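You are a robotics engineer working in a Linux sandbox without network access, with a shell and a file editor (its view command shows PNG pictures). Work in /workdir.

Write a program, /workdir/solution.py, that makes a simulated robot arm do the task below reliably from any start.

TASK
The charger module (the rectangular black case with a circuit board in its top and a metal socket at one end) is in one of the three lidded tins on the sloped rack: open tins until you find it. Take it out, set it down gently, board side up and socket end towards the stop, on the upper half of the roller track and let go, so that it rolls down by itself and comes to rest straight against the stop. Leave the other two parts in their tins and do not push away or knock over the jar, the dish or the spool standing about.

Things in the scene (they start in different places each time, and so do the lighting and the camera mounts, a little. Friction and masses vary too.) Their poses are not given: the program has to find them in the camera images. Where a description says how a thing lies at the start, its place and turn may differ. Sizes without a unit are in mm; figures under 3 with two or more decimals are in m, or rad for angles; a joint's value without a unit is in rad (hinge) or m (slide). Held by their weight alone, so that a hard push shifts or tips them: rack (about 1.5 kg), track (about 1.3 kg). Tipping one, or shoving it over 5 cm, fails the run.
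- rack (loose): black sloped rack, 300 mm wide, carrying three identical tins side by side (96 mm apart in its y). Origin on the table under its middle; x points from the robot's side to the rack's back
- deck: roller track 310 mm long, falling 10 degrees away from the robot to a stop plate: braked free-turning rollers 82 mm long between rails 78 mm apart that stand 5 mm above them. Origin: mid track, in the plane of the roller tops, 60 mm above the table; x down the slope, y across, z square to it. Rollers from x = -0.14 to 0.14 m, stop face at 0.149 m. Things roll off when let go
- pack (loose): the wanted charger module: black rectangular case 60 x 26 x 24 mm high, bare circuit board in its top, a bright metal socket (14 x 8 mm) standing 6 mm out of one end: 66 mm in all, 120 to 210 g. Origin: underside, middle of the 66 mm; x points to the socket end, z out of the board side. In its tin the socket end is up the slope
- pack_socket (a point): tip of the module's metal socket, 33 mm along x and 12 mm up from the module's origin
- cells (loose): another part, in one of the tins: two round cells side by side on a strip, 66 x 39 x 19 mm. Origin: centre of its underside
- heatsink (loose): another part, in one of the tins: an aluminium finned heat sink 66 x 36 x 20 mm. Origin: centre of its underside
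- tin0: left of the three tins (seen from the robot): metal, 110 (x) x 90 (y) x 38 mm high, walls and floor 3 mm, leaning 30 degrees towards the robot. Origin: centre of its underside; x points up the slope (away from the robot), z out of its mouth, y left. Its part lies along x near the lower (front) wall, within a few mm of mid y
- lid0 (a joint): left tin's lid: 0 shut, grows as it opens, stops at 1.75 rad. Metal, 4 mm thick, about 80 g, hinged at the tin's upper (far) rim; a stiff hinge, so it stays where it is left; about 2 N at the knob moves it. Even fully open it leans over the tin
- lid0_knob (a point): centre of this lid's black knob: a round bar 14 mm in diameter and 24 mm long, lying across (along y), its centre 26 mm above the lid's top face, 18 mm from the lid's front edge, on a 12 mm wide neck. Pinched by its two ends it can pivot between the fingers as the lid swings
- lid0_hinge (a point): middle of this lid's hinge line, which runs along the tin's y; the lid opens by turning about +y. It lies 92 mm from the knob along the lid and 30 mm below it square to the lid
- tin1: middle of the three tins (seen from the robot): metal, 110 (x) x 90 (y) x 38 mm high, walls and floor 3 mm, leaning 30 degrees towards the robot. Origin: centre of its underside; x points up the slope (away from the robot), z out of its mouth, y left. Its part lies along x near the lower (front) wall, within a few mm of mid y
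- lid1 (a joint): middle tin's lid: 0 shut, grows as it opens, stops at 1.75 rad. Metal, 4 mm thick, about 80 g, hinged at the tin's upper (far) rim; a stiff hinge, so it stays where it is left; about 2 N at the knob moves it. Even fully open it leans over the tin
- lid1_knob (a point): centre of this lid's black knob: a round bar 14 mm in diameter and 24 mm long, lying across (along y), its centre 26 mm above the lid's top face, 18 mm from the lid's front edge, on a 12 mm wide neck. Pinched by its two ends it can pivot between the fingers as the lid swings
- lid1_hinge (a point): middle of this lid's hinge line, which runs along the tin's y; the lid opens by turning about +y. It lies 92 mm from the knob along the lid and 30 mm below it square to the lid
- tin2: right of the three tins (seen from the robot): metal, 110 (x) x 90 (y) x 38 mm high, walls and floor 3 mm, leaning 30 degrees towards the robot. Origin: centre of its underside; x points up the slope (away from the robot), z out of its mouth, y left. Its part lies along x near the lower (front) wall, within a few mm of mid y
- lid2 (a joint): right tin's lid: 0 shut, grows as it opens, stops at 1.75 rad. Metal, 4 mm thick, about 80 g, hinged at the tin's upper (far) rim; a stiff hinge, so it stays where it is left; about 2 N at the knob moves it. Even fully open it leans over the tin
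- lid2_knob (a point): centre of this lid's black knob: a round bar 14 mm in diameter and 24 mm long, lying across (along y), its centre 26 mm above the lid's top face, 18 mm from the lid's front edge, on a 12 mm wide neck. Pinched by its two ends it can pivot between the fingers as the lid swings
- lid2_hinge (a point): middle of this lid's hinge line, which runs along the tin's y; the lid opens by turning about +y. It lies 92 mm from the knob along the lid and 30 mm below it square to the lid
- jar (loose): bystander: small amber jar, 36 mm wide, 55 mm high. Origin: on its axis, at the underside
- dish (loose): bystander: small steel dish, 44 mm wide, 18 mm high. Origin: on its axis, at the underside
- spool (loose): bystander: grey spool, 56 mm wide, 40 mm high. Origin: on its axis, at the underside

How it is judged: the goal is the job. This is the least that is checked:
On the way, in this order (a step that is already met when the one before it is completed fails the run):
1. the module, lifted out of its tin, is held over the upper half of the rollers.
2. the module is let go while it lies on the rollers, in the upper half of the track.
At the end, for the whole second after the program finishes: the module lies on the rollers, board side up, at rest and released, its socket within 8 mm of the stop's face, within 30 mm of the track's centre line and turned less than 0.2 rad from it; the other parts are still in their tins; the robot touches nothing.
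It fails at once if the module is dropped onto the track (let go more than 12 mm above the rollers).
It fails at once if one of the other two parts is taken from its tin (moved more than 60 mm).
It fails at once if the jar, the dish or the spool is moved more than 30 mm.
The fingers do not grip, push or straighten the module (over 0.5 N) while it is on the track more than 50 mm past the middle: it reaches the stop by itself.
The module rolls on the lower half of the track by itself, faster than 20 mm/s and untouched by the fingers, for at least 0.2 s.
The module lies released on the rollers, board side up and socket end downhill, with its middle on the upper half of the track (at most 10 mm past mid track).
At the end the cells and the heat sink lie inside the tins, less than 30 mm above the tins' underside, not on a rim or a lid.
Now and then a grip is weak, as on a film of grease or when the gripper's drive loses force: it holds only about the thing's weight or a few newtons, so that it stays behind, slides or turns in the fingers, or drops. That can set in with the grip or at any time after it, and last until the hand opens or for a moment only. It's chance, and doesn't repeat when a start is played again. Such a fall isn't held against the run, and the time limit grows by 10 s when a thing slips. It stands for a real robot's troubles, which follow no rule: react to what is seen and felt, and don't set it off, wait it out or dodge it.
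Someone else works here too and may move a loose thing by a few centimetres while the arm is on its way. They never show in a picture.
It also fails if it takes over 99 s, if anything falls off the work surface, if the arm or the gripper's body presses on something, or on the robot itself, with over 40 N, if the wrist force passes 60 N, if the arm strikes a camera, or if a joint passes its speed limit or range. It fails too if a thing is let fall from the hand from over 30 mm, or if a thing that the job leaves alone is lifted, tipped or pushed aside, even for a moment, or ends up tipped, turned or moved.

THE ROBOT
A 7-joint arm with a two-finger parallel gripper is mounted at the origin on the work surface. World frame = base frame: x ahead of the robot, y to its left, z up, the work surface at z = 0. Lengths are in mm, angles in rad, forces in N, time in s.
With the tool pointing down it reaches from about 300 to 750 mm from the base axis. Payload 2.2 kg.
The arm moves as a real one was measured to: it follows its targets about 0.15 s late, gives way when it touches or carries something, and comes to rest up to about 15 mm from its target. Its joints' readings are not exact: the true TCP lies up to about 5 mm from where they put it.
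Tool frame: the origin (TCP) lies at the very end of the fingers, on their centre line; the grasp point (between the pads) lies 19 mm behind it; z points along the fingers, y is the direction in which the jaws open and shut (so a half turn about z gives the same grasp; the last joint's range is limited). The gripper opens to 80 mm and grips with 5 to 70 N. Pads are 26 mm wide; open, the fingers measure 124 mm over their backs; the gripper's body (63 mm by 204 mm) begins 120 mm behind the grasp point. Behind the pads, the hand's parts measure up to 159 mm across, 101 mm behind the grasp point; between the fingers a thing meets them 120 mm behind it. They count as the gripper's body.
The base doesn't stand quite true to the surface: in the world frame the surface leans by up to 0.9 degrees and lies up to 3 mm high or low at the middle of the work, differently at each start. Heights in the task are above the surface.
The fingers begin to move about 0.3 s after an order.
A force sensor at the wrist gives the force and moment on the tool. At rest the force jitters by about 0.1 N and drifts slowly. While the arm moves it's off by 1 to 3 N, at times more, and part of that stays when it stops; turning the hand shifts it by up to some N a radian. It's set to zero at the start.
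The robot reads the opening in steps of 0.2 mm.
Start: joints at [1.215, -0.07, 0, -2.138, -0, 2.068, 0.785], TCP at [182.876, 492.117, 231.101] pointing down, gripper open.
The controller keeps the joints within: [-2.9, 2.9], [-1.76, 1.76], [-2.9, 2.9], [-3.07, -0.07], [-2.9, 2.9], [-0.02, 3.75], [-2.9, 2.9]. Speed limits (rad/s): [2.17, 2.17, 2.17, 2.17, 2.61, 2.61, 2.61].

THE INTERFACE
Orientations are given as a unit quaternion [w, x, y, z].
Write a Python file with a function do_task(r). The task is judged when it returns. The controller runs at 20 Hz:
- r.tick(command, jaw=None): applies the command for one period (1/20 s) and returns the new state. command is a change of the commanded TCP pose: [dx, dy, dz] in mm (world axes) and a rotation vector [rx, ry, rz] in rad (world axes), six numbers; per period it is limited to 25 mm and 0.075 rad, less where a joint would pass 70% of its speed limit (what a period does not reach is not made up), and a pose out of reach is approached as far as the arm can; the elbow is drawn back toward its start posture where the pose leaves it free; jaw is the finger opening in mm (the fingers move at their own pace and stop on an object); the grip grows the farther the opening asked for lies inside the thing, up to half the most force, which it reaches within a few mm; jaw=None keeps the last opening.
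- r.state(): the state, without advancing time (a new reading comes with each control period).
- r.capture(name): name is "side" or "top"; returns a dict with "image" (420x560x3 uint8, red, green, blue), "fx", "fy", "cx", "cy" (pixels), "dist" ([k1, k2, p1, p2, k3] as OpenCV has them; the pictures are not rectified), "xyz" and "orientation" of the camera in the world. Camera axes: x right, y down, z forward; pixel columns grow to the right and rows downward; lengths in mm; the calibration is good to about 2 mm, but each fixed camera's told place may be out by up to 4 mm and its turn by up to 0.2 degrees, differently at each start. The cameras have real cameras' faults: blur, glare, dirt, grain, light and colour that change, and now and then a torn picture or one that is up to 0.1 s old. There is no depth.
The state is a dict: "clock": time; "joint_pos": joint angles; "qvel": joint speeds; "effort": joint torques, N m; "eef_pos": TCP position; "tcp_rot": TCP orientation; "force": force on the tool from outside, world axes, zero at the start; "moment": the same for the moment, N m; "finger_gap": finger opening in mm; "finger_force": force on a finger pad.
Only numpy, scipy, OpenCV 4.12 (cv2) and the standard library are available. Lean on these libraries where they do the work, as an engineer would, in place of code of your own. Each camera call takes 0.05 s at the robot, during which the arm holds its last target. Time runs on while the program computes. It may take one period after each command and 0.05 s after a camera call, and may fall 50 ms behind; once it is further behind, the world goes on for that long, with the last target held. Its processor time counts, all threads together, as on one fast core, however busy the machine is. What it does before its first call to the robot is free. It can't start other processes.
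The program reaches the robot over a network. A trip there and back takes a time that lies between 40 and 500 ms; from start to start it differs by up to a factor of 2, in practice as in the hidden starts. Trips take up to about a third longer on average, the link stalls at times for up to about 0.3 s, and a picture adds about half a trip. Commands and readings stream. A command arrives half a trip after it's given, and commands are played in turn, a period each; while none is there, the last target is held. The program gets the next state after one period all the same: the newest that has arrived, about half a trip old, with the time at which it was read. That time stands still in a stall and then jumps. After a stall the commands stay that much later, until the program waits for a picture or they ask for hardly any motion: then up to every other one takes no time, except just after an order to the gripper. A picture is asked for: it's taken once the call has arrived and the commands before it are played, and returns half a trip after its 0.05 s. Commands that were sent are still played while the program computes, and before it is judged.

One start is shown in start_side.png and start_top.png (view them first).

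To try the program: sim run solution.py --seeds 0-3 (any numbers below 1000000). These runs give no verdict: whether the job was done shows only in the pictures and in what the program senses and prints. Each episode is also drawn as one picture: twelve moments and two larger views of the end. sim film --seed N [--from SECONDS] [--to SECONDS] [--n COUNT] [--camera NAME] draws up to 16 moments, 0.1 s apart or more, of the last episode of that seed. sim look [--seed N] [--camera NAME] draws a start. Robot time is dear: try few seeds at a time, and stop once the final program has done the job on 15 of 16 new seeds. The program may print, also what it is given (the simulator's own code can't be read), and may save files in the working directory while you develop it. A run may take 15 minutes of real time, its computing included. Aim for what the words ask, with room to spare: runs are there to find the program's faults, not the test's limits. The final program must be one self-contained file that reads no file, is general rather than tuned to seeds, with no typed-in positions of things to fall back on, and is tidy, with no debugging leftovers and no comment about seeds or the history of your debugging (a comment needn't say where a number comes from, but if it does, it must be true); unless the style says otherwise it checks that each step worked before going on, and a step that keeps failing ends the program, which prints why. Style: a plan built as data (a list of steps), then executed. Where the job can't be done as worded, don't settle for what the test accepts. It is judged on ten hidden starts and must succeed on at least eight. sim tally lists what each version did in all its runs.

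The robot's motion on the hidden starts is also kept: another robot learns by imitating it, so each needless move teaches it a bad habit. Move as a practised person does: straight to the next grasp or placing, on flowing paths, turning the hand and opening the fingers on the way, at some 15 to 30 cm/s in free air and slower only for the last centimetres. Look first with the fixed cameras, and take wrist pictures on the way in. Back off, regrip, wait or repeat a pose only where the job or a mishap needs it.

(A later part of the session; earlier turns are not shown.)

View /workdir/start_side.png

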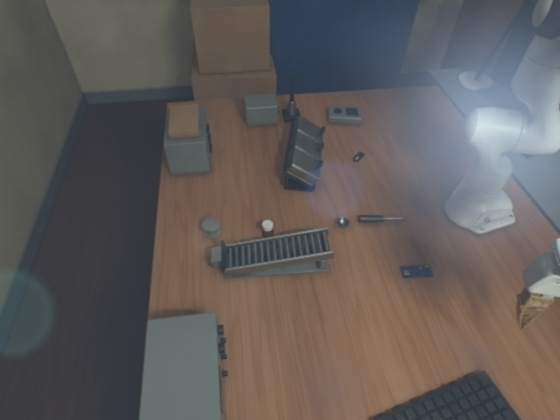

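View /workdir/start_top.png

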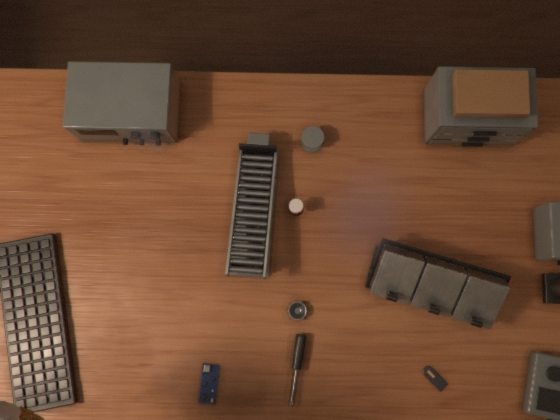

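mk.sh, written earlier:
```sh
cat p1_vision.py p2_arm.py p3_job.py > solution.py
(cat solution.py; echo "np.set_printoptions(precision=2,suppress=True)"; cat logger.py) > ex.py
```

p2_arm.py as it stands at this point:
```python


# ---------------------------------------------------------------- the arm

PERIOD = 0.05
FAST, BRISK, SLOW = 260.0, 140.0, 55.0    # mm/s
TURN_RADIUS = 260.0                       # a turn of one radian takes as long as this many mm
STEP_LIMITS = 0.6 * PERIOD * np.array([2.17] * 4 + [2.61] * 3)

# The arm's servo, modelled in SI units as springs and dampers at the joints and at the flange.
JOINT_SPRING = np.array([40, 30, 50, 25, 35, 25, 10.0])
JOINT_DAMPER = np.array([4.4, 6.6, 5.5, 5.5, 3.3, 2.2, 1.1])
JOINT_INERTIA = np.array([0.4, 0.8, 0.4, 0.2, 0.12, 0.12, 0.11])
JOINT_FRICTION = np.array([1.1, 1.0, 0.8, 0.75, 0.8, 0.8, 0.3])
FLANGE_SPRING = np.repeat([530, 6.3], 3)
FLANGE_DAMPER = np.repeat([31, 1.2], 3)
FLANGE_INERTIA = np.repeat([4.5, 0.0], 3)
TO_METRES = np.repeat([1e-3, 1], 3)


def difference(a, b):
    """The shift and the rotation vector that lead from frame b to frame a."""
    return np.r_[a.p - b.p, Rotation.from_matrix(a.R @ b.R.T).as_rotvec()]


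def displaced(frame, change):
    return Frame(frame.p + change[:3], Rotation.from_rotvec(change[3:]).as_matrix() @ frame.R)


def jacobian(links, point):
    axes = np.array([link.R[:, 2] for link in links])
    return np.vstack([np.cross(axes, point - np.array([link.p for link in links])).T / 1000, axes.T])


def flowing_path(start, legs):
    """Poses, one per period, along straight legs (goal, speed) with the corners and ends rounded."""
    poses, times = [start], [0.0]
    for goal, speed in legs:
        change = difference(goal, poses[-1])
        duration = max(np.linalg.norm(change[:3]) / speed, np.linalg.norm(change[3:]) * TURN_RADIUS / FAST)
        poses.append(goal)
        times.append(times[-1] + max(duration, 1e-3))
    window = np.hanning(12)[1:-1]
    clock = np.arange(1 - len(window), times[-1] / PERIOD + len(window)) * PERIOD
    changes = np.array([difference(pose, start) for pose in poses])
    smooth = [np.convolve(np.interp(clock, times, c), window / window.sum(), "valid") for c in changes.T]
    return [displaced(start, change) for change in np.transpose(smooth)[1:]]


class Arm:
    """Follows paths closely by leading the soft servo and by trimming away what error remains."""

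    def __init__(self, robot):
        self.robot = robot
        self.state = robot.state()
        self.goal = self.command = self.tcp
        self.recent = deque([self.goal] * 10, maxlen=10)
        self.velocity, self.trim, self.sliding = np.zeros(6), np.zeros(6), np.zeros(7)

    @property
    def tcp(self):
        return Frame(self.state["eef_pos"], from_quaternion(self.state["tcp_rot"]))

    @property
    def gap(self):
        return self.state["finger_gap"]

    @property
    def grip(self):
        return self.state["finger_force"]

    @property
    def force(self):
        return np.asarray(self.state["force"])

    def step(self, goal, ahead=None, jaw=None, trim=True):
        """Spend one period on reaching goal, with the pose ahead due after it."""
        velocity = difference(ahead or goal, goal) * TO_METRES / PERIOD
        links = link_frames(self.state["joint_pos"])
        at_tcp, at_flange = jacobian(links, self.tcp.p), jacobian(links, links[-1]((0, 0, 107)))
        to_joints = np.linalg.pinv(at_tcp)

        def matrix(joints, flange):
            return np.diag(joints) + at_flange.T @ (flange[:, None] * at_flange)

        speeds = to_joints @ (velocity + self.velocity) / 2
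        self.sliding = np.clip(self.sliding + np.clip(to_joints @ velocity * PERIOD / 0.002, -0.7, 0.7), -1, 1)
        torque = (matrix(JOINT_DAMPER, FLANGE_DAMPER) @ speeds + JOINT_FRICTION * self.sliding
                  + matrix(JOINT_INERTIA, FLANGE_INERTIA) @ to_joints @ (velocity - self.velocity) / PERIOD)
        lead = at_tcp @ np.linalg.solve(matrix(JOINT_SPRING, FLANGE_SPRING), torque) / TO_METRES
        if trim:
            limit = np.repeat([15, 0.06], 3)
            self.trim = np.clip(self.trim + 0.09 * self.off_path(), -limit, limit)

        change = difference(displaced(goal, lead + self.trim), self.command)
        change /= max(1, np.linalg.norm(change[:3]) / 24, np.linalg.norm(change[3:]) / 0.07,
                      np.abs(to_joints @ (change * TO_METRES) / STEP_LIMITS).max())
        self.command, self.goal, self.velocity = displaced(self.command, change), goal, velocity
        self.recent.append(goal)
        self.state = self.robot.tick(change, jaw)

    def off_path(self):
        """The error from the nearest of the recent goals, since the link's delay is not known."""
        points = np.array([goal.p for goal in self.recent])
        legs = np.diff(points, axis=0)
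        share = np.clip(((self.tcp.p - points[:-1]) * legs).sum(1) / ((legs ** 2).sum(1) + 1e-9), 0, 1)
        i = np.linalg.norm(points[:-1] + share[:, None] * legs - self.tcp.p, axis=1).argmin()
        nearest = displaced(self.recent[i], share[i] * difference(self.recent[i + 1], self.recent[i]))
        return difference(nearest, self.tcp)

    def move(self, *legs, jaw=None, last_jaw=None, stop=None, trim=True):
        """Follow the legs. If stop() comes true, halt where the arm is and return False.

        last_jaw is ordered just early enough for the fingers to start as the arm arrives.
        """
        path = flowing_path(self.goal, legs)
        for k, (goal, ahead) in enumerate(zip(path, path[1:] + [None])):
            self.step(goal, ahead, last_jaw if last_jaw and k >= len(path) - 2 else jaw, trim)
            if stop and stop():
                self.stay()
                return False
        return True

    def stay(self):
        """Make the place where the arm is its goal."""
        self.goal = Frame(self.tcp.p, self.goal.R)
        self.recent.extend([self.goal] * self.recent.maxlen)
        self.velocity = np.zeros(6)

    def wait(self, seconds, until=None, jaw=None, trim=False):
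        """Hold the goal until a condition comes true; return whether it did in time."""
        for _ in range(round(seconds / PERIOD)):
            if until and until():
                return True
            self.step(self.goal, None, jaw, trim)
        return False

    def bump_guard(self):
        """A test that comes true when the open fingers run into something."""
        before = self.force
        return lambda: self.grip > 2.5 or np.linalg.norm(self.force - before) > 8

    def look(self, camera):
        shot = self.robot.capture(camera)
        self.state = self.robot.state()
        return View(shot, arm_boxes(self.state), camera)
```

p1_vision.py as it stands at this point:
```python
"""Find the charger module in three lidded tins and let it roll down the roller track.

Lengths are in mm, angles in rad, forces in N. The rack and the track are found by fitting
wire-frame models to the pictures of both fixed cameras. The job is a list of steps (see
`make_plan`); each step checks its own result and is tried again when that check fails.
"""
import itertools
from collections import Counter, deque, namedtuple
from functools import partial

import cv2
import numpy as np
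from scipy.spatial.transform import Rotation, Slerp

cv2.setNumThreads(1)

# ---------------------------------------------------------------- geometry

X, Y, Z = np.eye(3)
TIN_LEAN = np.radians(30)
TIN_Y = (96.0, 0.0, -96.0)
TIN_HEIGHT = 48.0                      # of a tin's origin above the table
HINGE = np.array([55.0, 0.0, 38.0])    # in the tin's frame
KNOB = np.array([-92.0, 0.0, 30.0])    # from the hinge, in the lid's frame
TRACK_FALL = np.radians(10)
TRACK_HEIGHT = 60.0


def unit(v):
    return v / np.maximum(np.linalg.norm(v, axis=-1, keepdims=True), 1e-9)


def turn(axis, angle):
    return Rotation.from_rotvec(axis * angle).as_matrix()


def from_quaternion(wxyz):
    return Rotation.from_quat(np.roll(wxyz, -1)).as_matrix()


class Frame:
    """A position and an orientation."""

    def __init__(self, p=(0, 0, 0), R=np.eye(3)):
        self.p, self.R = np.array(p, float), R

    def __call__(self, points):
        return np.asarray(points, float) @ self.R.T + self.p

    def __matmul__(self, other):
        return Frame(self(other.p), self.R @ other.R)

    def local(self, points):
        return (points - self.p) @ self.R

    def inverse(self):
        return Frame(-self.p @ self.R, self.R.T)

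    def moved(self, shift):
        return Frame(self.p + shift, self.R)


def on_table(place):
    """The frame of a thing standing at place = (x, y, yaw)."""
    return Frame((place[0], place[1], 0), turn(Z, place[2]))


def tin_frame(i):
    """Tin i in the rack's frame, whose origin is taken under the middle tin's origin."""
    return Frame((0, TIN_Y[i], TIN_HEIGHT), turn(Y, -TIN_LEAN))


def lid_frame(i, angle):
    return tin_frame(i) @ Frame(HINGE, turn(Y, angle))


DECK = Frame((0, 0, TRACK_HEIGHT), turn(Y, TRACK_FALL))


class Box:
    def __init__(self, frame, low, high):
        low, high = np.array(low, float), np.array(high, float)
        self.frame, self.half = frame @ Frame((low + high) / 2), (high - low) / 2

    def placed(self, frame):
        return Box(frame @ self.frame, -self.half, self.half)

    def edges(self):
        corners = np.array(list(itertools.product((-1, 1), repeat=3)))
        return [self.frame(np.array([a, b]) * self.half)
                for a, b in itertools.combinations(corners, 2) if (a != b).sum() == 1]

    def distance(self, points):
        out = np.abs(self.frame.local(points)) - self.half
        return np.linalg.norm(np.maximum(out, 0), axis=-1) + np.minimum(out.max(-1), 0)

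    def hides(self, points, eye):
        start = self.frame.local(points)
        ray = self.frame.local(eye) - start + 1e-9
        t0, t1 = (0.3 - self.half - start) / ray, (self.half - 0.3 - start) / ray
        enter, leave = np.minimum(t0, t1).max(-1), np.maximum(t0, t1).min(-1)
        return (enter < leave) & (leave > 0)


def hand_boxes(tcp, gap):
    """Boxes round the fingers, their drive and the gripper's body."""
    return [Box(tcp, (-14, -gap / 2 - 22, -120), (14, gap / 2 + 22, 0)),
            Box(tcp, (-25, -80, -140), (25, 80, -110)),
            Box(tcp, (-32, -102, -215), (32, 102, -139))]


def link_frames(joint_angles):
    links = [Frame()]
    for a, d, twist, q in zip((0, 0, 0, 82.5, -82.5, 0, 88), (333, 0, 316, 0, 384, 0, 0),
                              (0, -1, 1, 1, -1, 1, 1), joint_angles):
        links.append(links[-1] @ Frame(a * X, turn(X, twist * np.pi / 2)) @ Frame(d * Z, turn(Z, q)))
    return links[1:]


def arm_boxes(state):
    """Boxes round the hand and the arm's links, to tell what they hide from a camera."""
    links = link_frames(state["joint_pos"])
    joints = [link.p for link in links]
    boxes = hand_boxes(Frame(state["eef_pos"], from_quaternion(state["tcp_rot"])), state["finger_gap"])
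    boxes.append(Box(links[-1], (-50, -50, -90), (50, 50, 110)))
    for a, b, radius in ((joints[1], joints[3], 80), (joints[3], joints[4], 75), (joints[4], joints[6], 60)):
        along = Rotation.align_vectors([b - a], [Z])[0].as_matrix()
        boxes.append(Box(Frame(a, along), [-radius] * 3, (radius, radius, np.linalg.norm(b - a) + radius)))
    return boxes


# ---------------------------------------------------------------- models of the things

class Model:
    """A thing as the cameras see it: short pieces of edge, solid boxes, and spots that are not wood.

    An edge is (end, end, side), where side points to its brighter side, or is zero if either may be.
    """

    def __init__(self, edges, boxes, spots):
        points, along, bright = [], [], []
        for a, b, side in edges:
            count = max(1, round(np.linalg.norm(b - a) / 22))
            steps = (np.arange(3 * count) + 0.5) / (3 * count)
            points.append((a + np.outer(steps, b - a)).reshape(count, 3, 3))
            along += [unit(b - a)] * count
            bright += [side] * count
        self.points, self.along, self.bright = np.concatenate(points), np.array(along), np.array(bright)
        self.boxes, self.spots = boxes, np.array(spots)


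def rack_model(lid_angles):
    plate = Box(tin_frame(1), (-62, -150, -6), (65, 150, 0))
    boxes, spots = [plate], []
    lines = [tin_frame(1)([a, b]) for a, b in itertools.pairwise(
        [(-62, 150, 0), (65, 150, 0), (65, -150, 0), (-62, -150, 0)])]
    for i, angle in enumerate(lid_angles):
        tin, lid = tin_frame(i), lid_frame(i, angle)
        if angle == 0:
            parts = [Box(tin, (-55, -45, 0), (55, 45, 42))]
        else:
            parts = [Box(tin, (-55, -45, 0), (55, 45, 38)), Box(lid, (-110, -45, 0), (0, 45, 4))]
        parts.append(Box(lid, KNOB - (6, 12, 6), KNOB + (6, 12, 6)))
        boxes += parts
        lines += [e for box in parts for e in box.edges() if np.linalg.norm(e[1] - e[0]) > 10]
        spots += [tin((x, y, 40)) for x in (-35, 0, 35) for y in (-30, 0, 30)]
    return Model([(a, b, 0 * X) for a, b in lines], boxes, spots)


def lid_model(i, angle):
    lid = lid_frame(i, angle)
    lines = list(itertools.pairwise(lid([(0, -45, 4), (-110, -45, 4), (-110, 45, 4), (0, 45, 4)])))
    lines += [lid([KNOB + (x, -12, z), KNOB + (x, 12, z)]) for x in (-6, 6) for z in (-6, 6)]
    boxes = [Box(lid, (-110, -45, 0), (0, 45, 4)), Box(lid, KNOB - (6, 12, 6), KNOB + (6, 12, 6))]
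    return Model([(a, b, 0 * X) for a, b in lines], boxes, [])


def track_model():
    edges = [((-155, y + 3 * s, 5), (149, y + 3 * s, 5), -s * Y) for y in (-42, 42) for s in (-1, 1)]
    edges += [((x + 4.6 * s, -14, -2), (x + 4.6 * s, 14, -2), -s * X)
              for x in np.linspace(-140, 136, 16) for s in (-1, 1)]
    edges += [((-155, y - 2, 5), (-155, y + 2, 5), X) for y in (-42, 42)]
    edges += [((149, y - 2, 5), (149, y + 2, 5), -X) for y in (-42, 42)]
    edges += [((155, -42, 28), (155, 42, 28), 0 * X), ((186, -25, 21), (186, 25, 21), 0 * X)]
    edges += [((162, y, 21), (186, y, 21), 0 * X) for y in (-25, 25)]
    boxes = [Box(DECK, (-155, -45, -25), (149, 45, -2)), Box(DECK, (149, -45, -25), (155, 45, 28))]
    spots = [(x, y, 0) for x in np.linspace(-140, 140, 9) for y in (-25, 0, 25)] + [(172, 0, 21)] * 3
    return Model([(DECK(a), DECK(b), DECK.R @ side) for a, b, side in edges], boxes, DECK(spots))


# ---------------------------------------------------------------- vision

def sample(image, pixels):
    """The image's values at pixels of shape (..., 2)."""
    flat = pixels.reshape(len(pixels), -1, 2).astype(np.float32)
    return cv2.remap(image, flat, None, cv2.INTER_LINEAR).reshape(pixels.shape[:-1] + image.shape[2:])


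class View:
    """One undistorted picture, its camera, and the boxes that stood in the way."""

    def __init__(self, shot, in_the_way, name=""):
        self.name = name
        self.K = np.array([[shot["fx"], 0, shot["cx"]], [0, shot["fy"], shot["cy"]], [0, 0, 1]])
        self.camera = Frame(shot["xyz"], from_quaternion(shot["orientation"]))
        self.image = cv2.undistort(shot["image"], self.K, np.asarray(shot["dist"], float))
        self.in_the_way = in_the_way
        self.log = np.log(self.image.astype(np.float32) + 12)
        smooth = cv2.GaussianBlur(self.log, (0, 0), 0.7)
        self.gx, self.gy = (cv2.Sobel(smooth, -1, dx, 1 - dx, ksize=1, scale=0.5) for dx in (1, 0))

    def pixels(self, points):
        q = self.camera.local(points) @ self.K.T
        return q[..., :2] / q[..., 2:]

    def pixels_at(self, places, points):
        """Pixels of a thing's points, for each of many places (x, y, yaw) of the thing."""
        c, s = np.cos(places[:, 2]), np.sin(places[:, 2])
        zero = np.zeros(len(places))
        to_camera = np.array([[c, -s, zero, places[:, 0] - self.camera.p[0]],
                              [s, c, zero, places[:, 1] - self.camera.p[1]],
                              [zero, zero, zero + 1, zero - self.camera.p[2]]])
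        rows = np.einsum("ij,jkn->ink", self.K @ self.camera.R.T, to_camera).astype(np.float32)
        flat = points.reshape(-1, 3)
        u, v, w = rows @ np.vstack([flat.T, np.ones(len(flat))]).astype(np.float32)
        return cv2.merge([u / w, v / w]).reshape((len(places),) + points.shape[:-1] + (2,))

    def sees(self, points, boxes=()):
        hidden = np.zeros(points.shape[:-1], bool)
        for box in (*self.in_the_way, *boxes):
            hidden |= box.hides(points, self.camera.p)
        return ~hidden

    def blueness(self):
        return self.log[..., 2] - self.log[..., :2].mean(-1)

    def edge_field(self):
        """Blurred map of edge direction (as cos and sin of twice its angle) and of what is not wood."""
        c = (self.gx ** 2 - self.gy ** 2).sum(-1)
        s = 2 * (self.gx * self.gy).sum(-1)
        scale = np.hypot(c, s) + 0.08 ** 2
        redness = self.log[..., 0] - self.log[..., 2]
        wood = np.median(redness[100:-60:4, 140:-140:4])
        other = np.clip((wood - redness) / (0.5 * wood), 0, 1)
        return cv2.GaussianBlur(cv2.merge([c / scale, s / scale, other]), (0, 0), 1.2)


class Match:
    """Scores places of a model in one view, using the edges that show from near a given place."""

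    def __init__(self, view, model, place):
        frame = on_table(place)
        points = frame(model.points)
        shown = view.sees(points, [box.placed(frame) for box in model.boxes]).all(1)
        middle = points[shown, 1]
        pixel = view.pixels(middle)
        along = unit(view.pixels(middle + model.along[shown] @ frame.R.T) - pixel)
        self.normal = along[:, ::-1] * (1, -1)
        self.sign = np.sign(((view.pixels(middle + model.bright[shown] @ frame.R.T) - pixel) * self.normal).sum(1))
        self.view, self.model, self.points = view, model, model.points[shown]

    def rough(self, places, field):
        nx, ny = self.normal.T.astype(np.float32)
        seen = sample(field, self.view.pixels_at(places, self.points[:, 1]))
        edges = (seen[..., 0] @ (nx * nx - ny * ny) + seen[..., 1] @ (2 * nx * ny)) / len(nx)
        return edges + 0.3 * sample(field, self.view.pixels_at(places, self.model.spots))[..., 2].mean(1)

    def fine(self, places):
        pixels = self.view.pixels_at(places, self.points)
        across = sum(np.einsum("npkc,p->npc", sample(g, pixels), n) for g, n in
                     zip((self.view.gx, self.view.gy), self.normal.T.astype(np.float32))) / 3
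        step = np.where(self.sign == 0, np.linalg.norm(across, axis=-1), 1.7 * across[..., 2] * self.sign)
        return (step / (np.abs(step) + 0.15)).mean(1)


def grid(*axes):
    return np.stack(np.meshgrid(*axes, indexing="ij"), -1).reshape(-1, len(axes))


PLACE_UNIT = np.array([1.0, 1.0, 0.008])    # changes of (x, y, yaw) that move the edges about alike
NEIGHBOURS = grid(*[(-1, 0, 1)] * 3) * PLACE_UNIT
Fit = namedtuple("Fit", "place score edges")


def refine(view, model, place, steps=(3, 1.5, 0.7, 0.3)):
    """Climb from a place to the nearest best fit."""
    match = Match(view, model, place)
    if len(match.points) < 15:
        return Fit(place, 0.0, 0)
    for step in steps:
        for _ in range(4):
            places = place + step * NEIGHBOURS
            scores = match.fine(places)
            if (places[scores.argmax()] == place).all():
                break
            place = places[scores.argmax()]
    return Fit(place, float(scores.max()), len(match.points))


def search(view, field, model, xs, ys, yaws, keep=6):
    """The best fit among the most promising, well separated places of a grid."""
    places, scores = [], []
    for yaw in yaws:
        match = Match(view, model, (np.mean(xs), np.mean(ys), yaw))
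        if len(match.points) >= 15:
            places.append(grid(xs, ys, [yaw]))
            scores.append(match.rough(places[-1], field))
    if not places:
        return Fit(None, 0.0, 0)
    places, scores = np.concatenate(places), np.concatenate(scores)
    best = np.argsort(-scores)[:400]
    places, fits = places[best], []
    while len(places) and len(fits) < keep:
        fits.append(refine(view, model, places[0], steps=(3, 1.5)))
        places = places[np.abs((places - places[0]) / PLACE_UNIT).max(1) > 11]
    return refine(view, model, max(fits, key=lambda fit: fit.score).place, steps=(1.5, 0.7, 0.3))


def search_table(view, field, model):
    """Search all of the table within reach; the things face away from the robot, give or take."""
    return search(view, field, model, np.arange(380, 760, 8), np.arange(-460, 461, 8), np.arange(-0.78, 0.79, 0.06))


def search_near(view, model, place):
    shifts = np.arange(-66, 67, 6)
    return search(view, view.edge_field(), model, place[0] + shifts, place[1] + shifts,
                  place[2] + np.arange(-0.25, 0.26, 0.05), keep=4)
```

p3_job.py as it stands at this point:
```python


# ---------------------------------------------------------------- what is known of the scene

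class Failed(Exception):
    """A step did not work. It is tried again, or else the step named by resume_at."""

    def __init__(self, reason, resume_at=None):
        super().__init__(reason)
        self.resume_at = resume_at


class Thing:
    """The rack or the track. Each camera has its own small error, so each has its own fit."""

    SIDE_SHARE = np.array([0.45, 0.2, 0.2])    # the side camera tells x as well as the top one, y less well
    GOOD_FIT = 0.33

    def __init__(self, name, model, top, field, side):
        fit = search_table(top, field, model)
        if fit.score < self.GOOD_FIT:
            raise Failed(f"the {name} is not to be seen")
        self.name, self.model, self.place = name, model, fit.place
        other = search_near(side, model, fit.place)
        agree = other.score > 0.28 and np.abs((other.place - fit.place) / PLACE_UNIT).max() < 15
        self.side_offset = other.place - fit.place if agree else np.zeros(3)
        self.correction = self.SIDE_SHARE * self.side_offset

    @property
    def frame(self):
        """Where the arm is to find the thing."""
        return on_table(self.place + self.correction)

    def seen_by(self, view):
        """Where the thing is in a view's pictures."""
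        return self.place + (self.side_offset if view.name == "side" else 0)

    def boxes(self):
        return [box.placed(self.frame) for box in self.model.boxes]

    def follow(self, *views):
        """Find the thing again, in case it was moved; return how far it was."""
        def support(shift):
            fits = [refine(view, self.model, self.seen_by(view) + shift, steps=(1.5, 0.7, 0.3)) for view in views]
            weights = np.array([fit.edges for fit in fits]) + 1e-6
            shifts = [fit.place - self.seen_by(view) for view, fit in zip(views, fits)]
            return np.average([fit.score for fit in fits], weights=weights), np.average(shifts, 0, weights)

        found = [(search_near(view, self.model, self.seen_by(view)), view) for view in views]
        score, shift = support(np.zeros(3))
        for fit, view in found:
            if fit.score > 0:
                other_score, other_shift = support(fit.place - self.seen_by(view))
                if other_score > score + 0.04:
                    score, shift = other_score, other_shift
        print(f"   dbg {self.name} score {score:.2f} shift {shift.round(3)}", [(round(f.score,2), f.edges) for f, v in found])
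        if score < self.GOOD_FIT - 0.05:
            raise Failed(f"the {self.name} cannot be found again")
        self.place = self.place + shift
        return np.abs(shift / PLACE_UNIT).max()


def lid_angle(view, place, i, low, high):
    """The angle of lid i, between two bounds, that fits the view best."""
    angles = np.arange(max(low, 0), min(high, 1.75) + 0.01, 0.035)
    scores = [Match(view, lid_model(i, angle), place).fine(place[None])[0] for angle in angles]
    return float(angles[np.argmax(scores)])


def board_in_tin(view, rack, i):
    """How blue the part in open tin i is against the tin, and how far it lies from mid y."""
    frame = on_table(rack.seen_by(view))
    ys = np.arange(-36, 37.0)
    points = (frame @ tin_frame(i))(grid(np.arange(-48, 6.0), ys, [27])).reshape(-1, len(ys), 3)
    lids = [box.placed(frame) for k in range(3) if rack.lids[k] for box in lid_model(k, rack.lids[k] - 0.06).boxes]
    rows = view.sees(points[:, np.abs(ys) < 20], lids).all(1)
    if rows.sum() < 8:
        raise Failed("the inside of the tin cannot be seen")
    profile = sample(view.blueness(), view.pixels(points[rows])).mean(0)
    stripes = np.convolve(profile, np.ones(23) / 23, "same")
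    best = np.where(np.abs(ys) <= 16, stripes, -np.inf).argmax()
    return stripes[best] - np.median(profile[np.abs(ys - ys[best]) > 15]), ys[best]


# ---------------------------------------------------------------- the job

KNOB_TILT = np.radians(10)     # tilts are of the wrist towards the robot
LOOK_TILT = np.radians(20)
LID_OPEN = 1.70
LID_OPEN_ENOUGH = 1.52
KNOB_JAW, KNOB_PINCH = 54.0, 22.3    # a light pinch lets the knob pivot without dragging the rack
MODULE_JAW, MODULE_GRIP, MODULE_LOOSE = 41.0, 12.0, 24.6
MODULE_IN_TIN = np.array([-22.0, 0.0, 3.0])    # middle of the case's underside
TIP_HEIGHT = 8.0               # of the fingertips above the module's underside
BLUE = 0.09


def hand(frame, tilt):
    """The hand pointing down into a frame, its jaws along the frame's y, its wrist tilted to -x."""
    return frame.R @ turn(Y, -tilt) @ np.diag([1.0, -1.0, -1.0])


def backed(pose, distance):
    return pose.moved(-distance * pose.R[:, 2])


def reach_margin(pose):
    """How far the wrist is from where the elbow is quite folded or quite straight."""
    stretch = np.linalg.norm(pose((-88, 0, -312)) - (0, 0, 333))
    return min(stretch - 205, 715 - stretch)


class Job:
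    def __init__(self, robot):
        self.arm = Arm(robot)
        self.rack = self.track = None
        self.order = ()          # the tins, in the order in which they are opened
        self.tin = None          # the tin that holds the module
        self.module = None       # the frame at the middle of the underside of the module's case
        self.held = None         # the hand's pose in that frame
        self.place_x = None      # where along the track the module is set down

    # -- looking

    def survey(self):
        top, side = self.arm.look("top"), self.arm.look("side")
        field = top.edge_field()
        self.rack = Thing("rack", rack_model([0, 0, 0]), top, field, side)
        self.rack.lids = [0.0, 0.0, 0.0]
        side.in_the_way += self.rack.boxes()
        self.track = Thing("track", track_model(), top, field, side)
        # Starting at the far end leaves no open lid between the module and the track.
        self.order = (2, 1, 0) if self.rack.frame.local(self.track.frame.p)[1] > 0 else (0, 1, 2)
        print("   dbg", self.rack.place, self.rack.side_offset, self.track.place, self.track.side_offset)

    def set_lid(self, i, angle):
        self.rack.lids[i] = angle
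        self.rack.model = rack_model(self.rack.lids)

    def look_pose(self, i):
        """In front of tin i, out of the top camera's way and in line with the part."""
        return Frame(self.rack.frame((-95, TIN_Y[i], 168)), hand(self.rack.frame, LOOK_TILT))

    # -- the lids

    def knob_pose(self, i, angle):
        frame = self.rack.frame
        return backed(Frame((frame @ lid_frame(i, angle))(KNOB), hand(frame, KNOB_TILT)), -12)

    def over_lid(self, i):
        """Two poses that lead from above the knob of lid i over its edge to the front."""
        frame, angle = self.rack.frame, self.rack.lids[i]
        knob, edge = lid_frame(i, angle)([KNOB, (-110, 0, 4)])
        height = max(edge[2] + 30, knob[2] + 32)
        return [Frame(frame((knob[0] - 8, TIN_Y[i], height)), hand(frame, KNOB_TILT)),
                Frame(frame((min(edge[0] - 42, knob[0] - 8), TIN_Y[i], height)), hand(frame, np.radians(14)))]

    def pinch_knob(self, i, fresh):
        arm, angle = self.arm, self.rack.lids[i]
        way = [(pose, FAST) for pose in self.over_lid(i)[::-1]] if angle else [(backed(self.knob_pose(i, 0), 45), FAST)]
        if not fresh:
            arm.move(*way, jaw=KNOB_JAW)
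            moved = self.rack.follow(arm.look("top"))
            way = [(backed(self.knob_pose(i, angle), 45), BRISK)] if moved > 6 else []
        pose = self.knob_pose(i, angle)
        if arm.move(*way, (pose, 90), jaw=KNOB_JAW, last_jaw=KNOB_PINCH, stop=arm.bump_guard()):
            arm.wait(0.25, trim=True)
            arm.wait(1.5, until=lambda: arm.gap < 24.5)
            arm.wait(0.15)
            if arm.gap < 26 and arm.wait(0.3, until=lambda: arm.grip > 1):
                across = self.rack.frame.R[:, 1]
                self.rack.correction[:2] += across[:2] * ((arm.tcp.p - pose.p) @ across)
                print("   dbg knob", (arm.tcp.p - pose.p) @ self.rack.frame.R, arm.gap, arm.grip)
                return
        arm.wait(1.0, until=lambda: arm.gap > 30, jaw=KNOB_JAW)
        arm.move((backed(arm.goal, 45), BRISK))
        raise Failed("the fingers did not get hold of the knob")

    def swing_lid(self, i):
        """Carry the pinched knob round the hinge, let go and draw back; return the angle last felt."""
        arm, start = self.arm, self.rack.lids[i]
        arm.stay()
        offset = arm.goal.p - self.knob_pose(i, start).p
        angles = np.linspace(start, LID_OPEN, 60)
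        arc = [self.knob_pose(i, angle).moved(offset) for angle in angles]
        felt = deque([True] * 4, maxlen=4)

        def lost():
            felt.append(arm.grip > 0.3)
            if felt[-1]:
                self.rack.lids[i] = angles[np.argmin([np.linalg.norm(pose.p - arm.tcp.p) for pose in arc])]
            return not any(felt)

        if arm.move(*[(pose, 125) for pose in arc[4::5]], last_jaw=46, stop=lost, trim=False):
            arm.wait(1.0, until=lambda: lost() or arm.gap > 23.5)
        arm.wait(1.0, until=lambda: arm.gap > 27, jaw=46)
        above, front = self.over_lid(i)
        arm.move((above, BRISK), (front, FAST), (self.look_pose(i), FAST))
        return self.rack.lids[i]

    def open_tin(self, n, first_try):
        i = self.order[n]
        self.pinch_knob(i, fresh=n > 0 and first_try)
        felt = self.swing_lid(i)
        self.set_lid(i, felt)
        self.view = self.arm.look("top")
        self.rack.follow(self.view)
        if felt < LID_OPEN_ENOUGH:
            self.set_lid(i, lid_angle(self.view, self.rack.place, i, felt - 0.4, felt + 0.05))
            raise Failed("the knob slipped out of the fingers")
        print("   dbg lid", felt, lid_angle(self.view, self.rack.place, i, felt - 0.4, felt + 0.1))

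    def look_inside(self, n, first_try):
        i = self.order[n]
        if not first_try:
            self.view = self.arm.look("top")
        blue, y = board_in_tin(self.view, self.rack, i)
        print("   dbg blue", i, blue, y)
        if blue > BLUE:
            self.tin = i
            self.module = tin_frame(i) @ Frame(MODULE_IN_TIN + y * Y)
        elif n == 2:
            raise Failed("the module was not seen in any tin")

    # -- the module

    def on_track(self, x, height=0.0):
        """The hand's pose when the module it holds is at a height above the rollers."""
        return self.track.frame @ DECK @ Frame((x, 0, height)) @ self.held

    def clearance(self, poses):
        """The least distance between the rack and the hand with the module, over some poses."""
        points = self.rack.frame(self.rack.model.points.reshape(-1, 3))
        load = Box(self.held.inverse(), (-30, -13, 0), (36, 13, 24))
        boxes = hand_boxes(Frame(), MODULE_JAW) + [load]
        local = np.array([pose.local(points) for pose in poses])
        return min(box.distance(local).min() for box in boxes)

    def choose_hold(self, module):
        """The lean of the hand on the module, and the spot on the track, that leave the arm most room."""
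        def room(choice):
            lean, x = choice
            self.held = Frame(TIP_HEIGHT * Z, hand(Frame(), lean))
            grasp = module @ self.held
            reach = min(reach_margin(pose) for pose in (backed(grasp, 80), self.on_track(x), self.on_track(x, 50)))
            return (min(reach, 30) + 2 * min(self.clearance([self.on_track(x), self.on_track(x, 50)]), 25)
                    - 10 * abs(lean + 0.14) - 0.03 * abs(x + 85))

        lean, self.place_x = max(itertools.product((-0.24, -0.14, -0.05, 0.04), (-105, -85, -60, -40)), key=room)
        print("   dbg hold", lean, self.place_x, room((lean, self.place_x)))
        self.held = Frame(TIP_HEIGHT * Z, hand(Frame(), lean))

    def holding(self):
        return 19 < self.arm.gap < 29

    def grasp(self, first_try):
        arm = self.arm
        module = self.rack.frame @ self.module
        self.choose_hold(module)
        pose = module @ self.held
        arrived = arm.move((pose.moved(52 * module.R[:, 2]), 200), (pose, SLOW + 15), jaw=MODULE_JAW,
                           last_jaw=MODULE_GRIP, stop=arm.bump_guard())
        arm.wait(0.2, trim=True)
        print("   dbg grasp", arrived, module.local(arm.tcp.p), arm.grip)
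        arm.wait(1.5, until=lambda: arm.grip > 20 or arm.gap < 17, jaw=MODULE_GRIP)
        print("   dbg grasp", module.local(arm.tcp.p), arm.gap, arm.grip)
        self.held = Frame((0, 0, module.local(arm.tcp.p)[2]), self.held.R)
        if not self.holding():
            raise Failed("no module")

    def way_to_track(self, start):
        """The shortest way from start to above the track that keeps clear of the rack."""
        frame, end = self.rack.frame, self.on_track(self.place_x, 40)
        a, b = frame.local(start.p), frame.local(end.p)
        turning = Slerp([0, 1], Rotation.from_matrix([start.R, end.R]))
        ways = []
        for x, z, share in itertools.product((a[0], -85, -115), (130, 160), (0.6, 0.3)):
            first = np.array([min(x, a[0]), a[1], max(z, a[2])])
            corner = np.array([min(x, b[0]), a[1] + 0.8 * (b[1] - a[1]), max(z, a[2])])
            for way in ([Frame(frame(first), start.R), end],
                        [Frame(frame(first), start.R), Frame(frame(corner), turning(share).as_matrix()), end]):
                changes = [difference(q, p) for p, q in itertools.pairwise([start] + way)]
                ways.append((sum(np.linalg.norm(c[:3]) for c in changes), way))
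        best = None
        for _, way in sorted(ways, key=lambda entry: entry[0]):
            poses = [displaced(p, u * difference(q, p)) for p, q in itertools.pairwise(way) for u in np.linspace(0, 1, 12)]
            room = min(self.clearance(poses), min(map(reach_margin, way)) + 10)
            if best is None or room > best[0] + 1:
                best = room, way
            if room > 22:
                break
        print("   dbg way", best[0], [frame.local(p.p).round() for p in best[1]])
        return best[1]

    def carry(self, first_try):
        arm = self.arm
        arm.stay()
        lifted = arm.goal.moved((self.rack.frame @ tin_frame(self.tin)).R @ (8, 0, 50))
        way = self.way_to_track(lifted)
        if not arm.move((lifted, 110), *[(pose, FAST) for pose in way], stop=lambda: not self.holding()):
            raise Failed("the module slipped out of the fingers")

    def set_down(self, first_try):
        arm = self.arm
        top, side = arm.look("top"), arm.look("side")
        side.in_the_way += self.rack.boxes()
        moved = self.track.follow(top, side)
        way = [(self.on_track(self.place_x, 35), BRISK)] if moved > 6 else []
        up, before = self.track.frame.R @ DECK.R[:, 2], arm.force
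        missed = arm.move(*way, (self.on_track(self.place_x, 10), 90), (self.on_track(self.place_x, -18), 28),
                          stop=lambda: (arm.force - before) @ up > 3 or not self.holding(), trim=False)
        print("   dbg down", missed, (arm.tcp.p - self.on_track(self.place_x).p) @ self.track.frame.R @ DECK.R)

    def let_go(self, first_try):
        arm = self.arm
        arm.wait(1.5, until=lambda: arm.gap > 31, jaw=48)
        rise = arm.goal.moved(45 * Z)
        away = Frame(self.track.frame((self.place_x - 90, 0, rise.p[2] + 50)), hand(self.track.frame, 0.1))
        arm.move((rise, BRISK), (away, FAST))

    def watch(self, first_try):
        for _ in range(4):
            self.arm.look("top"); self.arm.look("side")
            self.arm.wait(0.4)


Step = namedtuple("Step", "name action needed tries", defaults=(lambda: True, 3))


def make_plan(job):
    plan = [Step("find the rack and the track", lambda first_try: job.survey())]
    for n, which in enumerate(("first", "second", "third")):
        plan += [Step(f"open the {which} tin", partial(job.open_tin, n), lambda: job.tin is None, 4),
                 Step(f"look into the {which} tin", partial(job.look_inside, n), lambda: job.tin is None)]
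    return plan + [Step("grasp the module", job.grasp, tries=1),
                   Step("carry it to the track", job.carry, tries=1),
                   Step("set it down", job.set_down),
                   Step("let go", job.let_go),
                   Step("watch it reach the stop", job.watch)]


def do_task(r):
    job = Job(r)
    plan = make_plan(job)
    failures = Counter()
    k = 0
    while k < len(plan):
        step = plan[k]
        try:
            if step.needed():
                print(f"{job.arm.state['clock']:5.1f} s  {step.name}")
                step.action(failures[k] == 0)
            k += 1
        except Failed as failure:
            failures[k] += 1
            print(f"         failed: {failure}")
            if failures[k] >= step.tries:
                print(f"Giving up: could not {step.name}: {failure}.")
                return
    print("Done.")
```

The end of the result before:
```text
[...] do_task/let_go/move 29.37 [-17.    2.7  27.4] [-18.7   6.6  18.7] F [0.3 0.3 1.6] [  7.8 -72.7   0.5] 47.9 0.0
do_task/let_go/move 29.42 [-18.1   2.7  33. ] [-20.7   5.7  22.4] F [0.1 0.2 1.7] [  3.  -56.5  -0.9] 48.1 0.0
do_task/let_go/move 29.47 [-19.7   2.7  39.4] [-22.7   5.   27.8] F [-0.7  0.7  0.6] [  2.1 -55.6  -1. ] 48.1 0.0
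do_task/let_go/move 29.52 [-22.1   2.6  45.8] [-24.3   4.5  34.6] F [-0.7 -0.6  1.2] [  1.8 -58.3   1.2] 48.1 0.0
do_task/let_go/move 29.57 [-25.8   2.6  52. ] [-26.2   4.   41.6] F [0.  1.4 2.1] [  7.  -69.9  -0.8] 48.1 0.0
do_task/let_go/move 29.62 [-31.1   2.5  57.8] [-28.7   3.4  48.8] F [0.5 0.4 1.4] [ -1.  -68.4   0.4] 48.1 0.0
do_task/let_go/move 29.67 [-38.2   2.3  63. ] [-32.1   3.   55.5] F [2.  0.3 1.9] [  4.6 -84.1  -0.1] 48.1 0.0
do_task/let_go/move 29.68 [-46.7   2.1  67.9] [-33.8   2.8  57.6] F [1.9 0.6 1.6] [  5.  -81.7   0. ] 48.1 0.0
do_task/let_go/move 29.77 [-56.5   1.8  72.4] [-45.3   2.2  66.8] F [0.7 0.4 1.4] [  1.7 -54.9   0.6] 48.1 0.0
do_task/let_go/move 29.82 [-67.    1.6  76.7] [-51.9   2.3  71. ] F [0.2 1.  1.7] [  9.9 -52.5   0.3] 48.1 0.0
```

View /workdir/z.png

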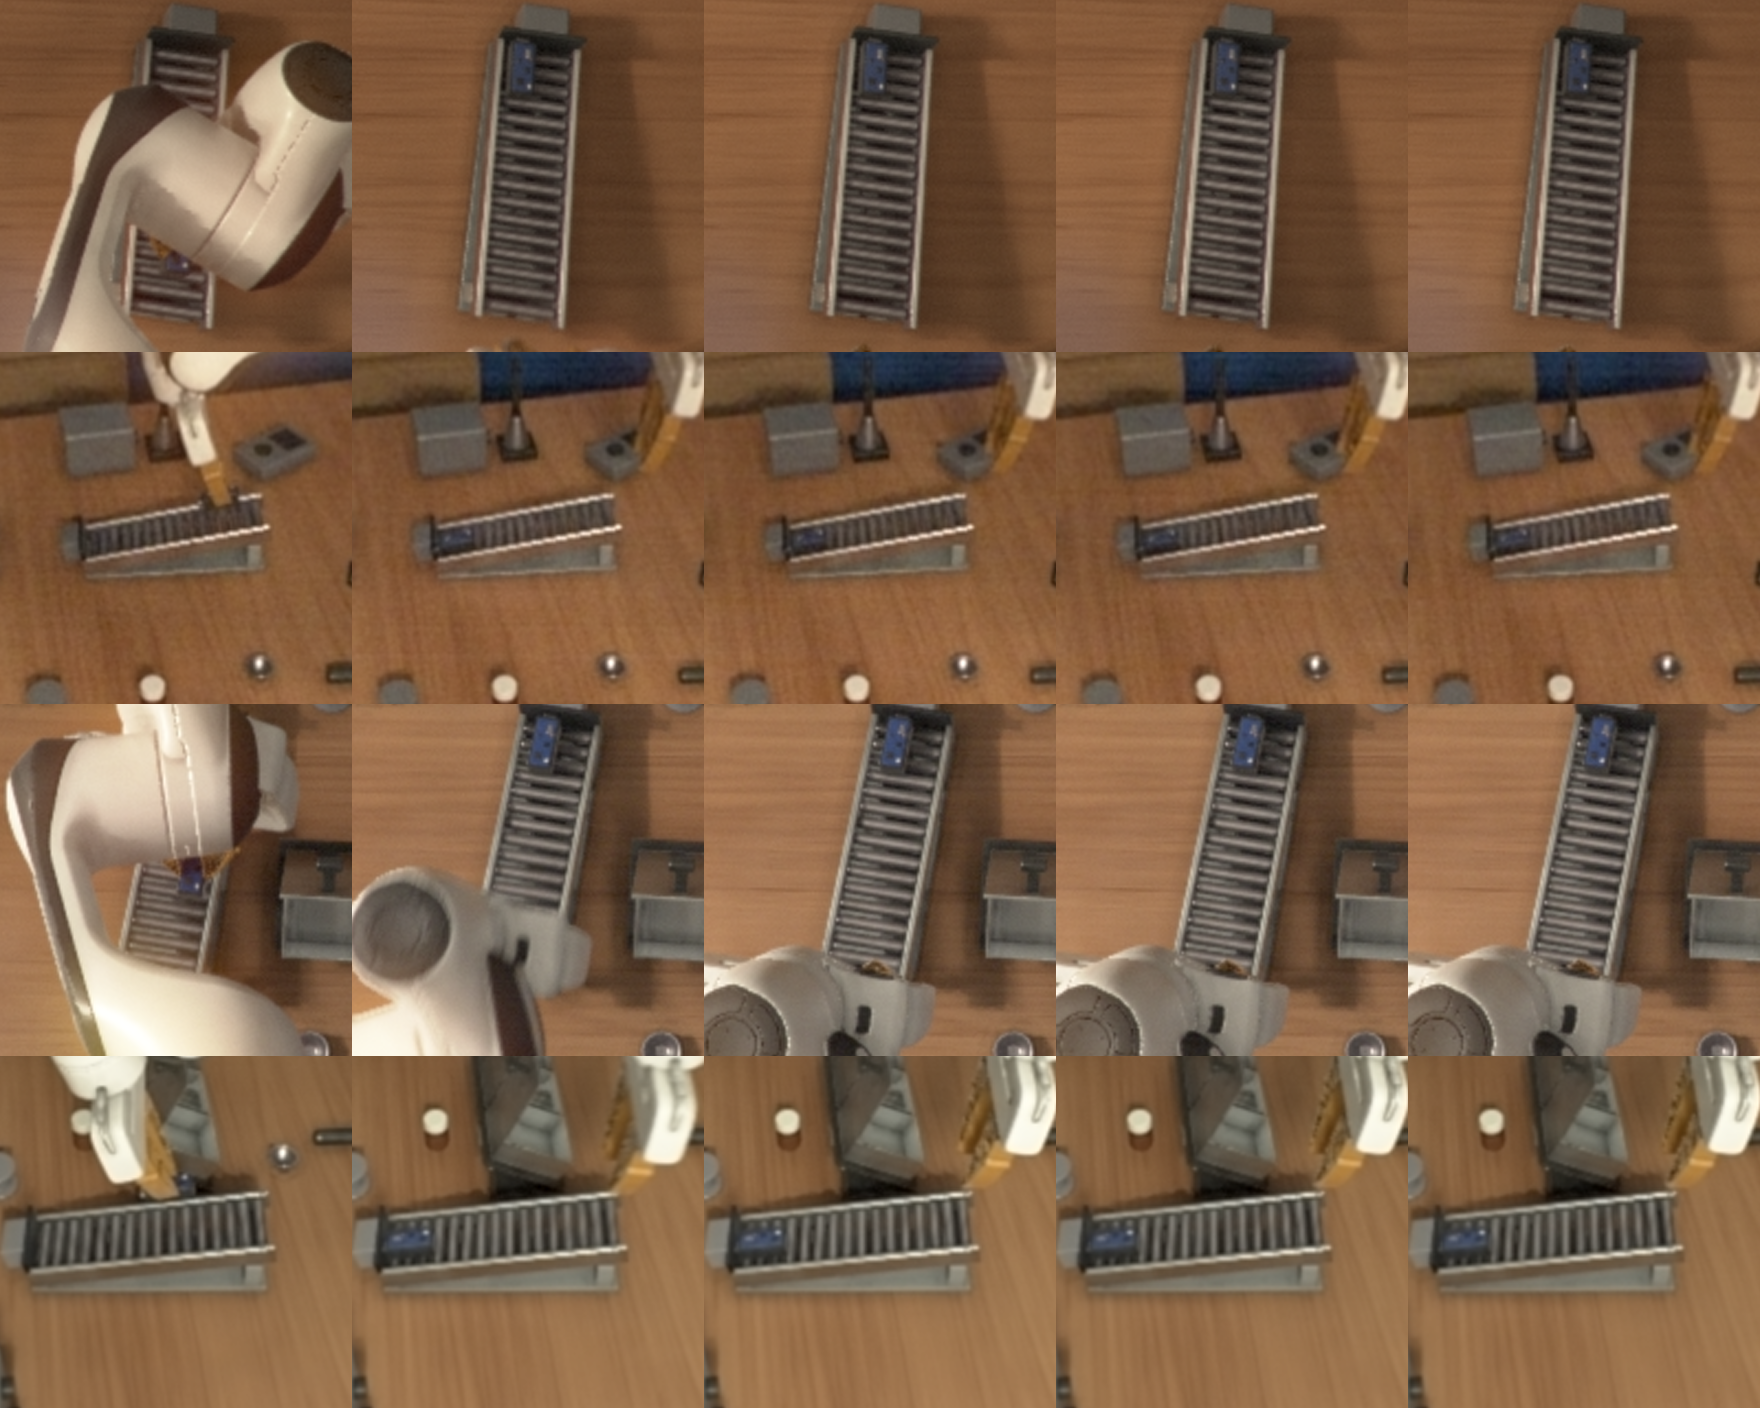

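```bash
cd /workdir; python3 - <<'E'
s=open('p2_arm.py').read()
s=s.replace('''            if stop and stop():
                self.stay()''','''            if stop and stop():
                self.trim[:3] += self.off_path()[:3]    # keeps the command from jumping sideways
                self.stay()''')
open('p2_arm.py','w').write(s)
s=open('p1_vision.py').read()
a=s.index('    edges += [((-155, y - 2');b=s.index('    boxes = [Box(DECK, (-155')
s=s[:a]+'''    ends = [((-155, y - 2, 5), (-155, y + 2, 5), X) for y in (-42, 42)]
    ends += [((149, y - 2, 5), (149, y + 2, 5), -X) for y in (-42, 42)]
    ends += [((155, -42, 28), (155, 42, 28), 0 * X), ((186, -25, 21), (186, 25, 21), 0 * X)]
    ends += [((162, y, 21), (186, y, 21), 0 * X) for y in (-25, 25)]
    edges += 3 * ends    # the rollers repeat, so the ends must decide where along the track we are
'''+s[b:]
open('p1_vision.py','w').write(s)
s=open('p3_job.py').read()
s=s.replace('''(self.on_track(self.place_x, 10), 90), (self.on_track(self.place_x, -18), 28),''','''(self.on_track(self.place_x, 14), 90), (self.on_track(self.place_x, -18), 26),''').replace('or not self.holding(), trim=False)','or not self.holding())')
open('p3_job.py','w').write(s)
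E
sh mk.sh; cat > drop.py <<'E'

_carry=Job.carry
def carry(self,first):
    arm=self.arm;arm.stay()
    lifted = arm.goal.moved((self.rack.frame @ tin_frame(self.tin)).R @ (8, 0, 50))
    way = self.way_to_track(lifted);legs=[(lifted,110)]+[(p,FAST) for p in way];path=flowing_path(arm.goal,legs)
    n=int(len(path)*(.3+.35*(self.rack.place[0]*.37%1)))
    for k,(g,h) in enumerate(zip(path,path[1:])):
        arm.step(g,h,27 if k==n-6 else None)
        if k==n+5: break
    arm.stay();p=arm.tcp.p;print('dropped near',p)
    az=np.arctan2(p[1],p[0]);az+=.35*np.sign(az);F=on_table((0,0,az))
    arm.move((Frame(F((390,0,240)),hand(F,.3)),FAST));arm.wait(.3);arm.look('top');arm.look('side');arm.look('top')
    raise Failed('test')
Job.carry=carry
E
cat ex.py drop.py > ex2.py; sim run ex2.py --seeds 10-13 | grep -v "dbg rack"
```

```text
seed 10: ran (23.01 s, 1.18 s of it while the program computed)
  peaks (forces smoothed over 0.04 s; joint_speed as a share of its limit): {'wrist_N': 7.25, 'joint_speed': 0.53}
  printed:
      0.0 s  find the rack and the track
       dbg [582.5  202.5   -0.04] [-1.2   3.3   0.01] [ 522.3  -264.3     0.13] [-0.7   7.2   0.02]
      0.4 s  open the first tin
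       dbg knob [-1.73 -0.78 -1.19] 22.401 5.223584622144699
       dbg lid 1.6711864406779662 1.6561864406779654
      9.3 s  look into the first tin
       dbg blue 0 0.009326632256093217 6.0
      9.3 s  open the second tin
       dbg knob [-0.15 -0.09  1.36] 22.401 5.228558108210564
       dbg lid 1.7 1.649999999999999
     15.7 s  look into the second tin
       dbg blue 1 0.333784997139288 4.0
     15.7 s  grasp the module
       dbg hold -0.14 -85 80.0
       dbg grasp True [-1.03  1.29  7.62] 0.0
       dbg grasp [-0.01 -0.04  7.21] 23.94 34.98127520084381
     18.0 s  carry it to the track
       dbg way 32.3784985397057 [array([-85.,   4., 130.]), array([-115., -480.,  121.])]
    dropped near [490.39 150.06 126.48]
             failed: test
    Giving up: could not carry it to the track: test.
    log logs/r9.pkl
seed 11: ran (18.78 s, 1.07 s of it while the program computed)
  peaks (forces smoothed over 0.04 s; joint_speed as a share of its limit): {'wrist_N': 11.82, 'joint_speed': 0.51}
  printed:
      0.0 s  find the rack and the track
       dbg [527.5  152.3    0.17] [9.  2.2 0. ] [ 528.5  -132.7    -0.15] [ 8.6   2.3  -0.01]
      0.3 s  open the first tin
       dbg knob [ 0.1   0.36 -0.37] 22.401 5.24728998541832
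       dbg lid 1.7 1.649999999999999
      9.1 s  look into the first tin
       dbg blue 0 0.023248108184855898 16.0
      9.1 s  open the second tin
       dbg knob [ 0.28  0.27 -0.06] 22.572000000000003 5.120710730552673
       dbg lid 1.6423728813559322 1.5923728813559315
     15.2 s  look into the second tin
       dbg blue 1 0.09485952977253044 -2.0
     15.2 s  grasp the module
       dbg hold -0.14 -85 80.0
       dbg grasp True [-0.26  3.03  7.76] 0.06902585970237851
       dbg grasp [-0.21  2.29  7.7 ] 32.661 35.41198253631592
             failed: no module
    Giving up: could not grasp the module: no module.
    log logs/r8.pkl
seed 12: ran (24.07 s, 1.07 s of it while the program computed)
  peaks (forces smoothed over 0.04 s; joint_speed as a share of its limit): {'wrist_N': 6.25, 'joint_speed': 0.62}
  printed:
      0.0 s  find the rack and the track
       dbg [ 576.   -172.      0.06] [3.   1.7  0.01] [568.9  180.3   -0.15] [-0.7  -0.4  -0.01]
      0.3 s  open the first tin
       dbg knob [ 2.5  -4.15 -1.02] 22.401 5.584101593121886
       dbg lid 1.6711864406779662 1.6561864406779654
     10.4 s  look into the first tin
       dbg blue 2 0.016242174350697025 7.0
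     10.4 s  open the second tin
       dbg knob [ 1.   -0.15  1.02] 22.401 5.2583326399326324
       dbg lid 1.7 1.614999999999999
     16.6 s  look into the second tin
       dbg blue 1 0.2666625426677258 0.0
     16.6 s  grasp the module
       dbg hold -0.14 -85 80.0
       dbg grasp True [-0.33 -0.4   7.61] 0.0
       dbg grasp [0.4  0.04 7.54] 23.94 34.976900070905685
     18.9 s  carry it to the track
       dbg way 26.712892916486936 [array([-85.,   0., 130.]), array([-62., 371., 122.])]
    dropped near [494.    37.38 130.54]
             failed: test
    Giving up: could not carry it to the track: test.
    log logs/r10.pkl
seed 13: ran (30.68 s, 1.18 s of it while the program computed)
  peaks (forces smoothed over 0.04 s; joint_speed as a share of its limit): {'wrist_N': 11.43, 'joint_speed': 0.57}
  printed:
      0.0 s  find the rack and the track
       dbg [ 496.7  -234.5    -0.06] [-3.3   4.1  -0.01] [599.  216.7  -0.2] [-6.   -2.2   0.01]
      0.2 s  open the first tin
       dbg knob [ 1.58 -4.   -0.96] 22.572000000000003 5.126086636810214
       dbg lid 1.6711864406779662 1.6561864406779654
     10.8 s  look into the first tin
       dbg blue 2 0.012343311277420638 -16.0
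     10.8 s  open the second tin
       dbg knob [ 1.03  0.48 -0.22] 22.401 5.245397910475731
       dbg lid 1.7 1.614999999999999
     16.9 s  look into the second tin
       dbg blue 1 0.04566222396881684 14.0
     16.9 s  open the third tin
       dbg knob [0.06 0.31 0.82] 22.401 5.246080532670021
       dbg lid 1.6423728813559322 1.6623728813559313
     23.3 s  look into the third tin
       dbg blue 0 0.30191899091005325 -1.0
     23.3 s  grasp the module
       dbg hold -0.14 -85 80.0
       dbg grasp True [-0.25 -3.7   6.24] 0.0
       dbg grasp [ 0.64 -4.1   5.56] 23.94 34.93905946612358
     25.8 s  carry it to the track
       dbg way 43.65703050106103 [array([-85.,  91., 130.]), array([ -6., 467., 120.])]
    dropped near [429.29 -75.05 124.97]
             failed: test
    Giving up: could not carry it to the track: test.
    log logs/r11.pkl
seed 10 drawn, picture: /workdir/pics/film_23_10.png
seed 11 drawn, picture: /workdir/pics/film_23_11.png
seed 12 drawn, picture: /workdir/pics/film_23_12.png
seed 13 drawn, picture: /workdir/pics/film_23_13.png
4 run
```

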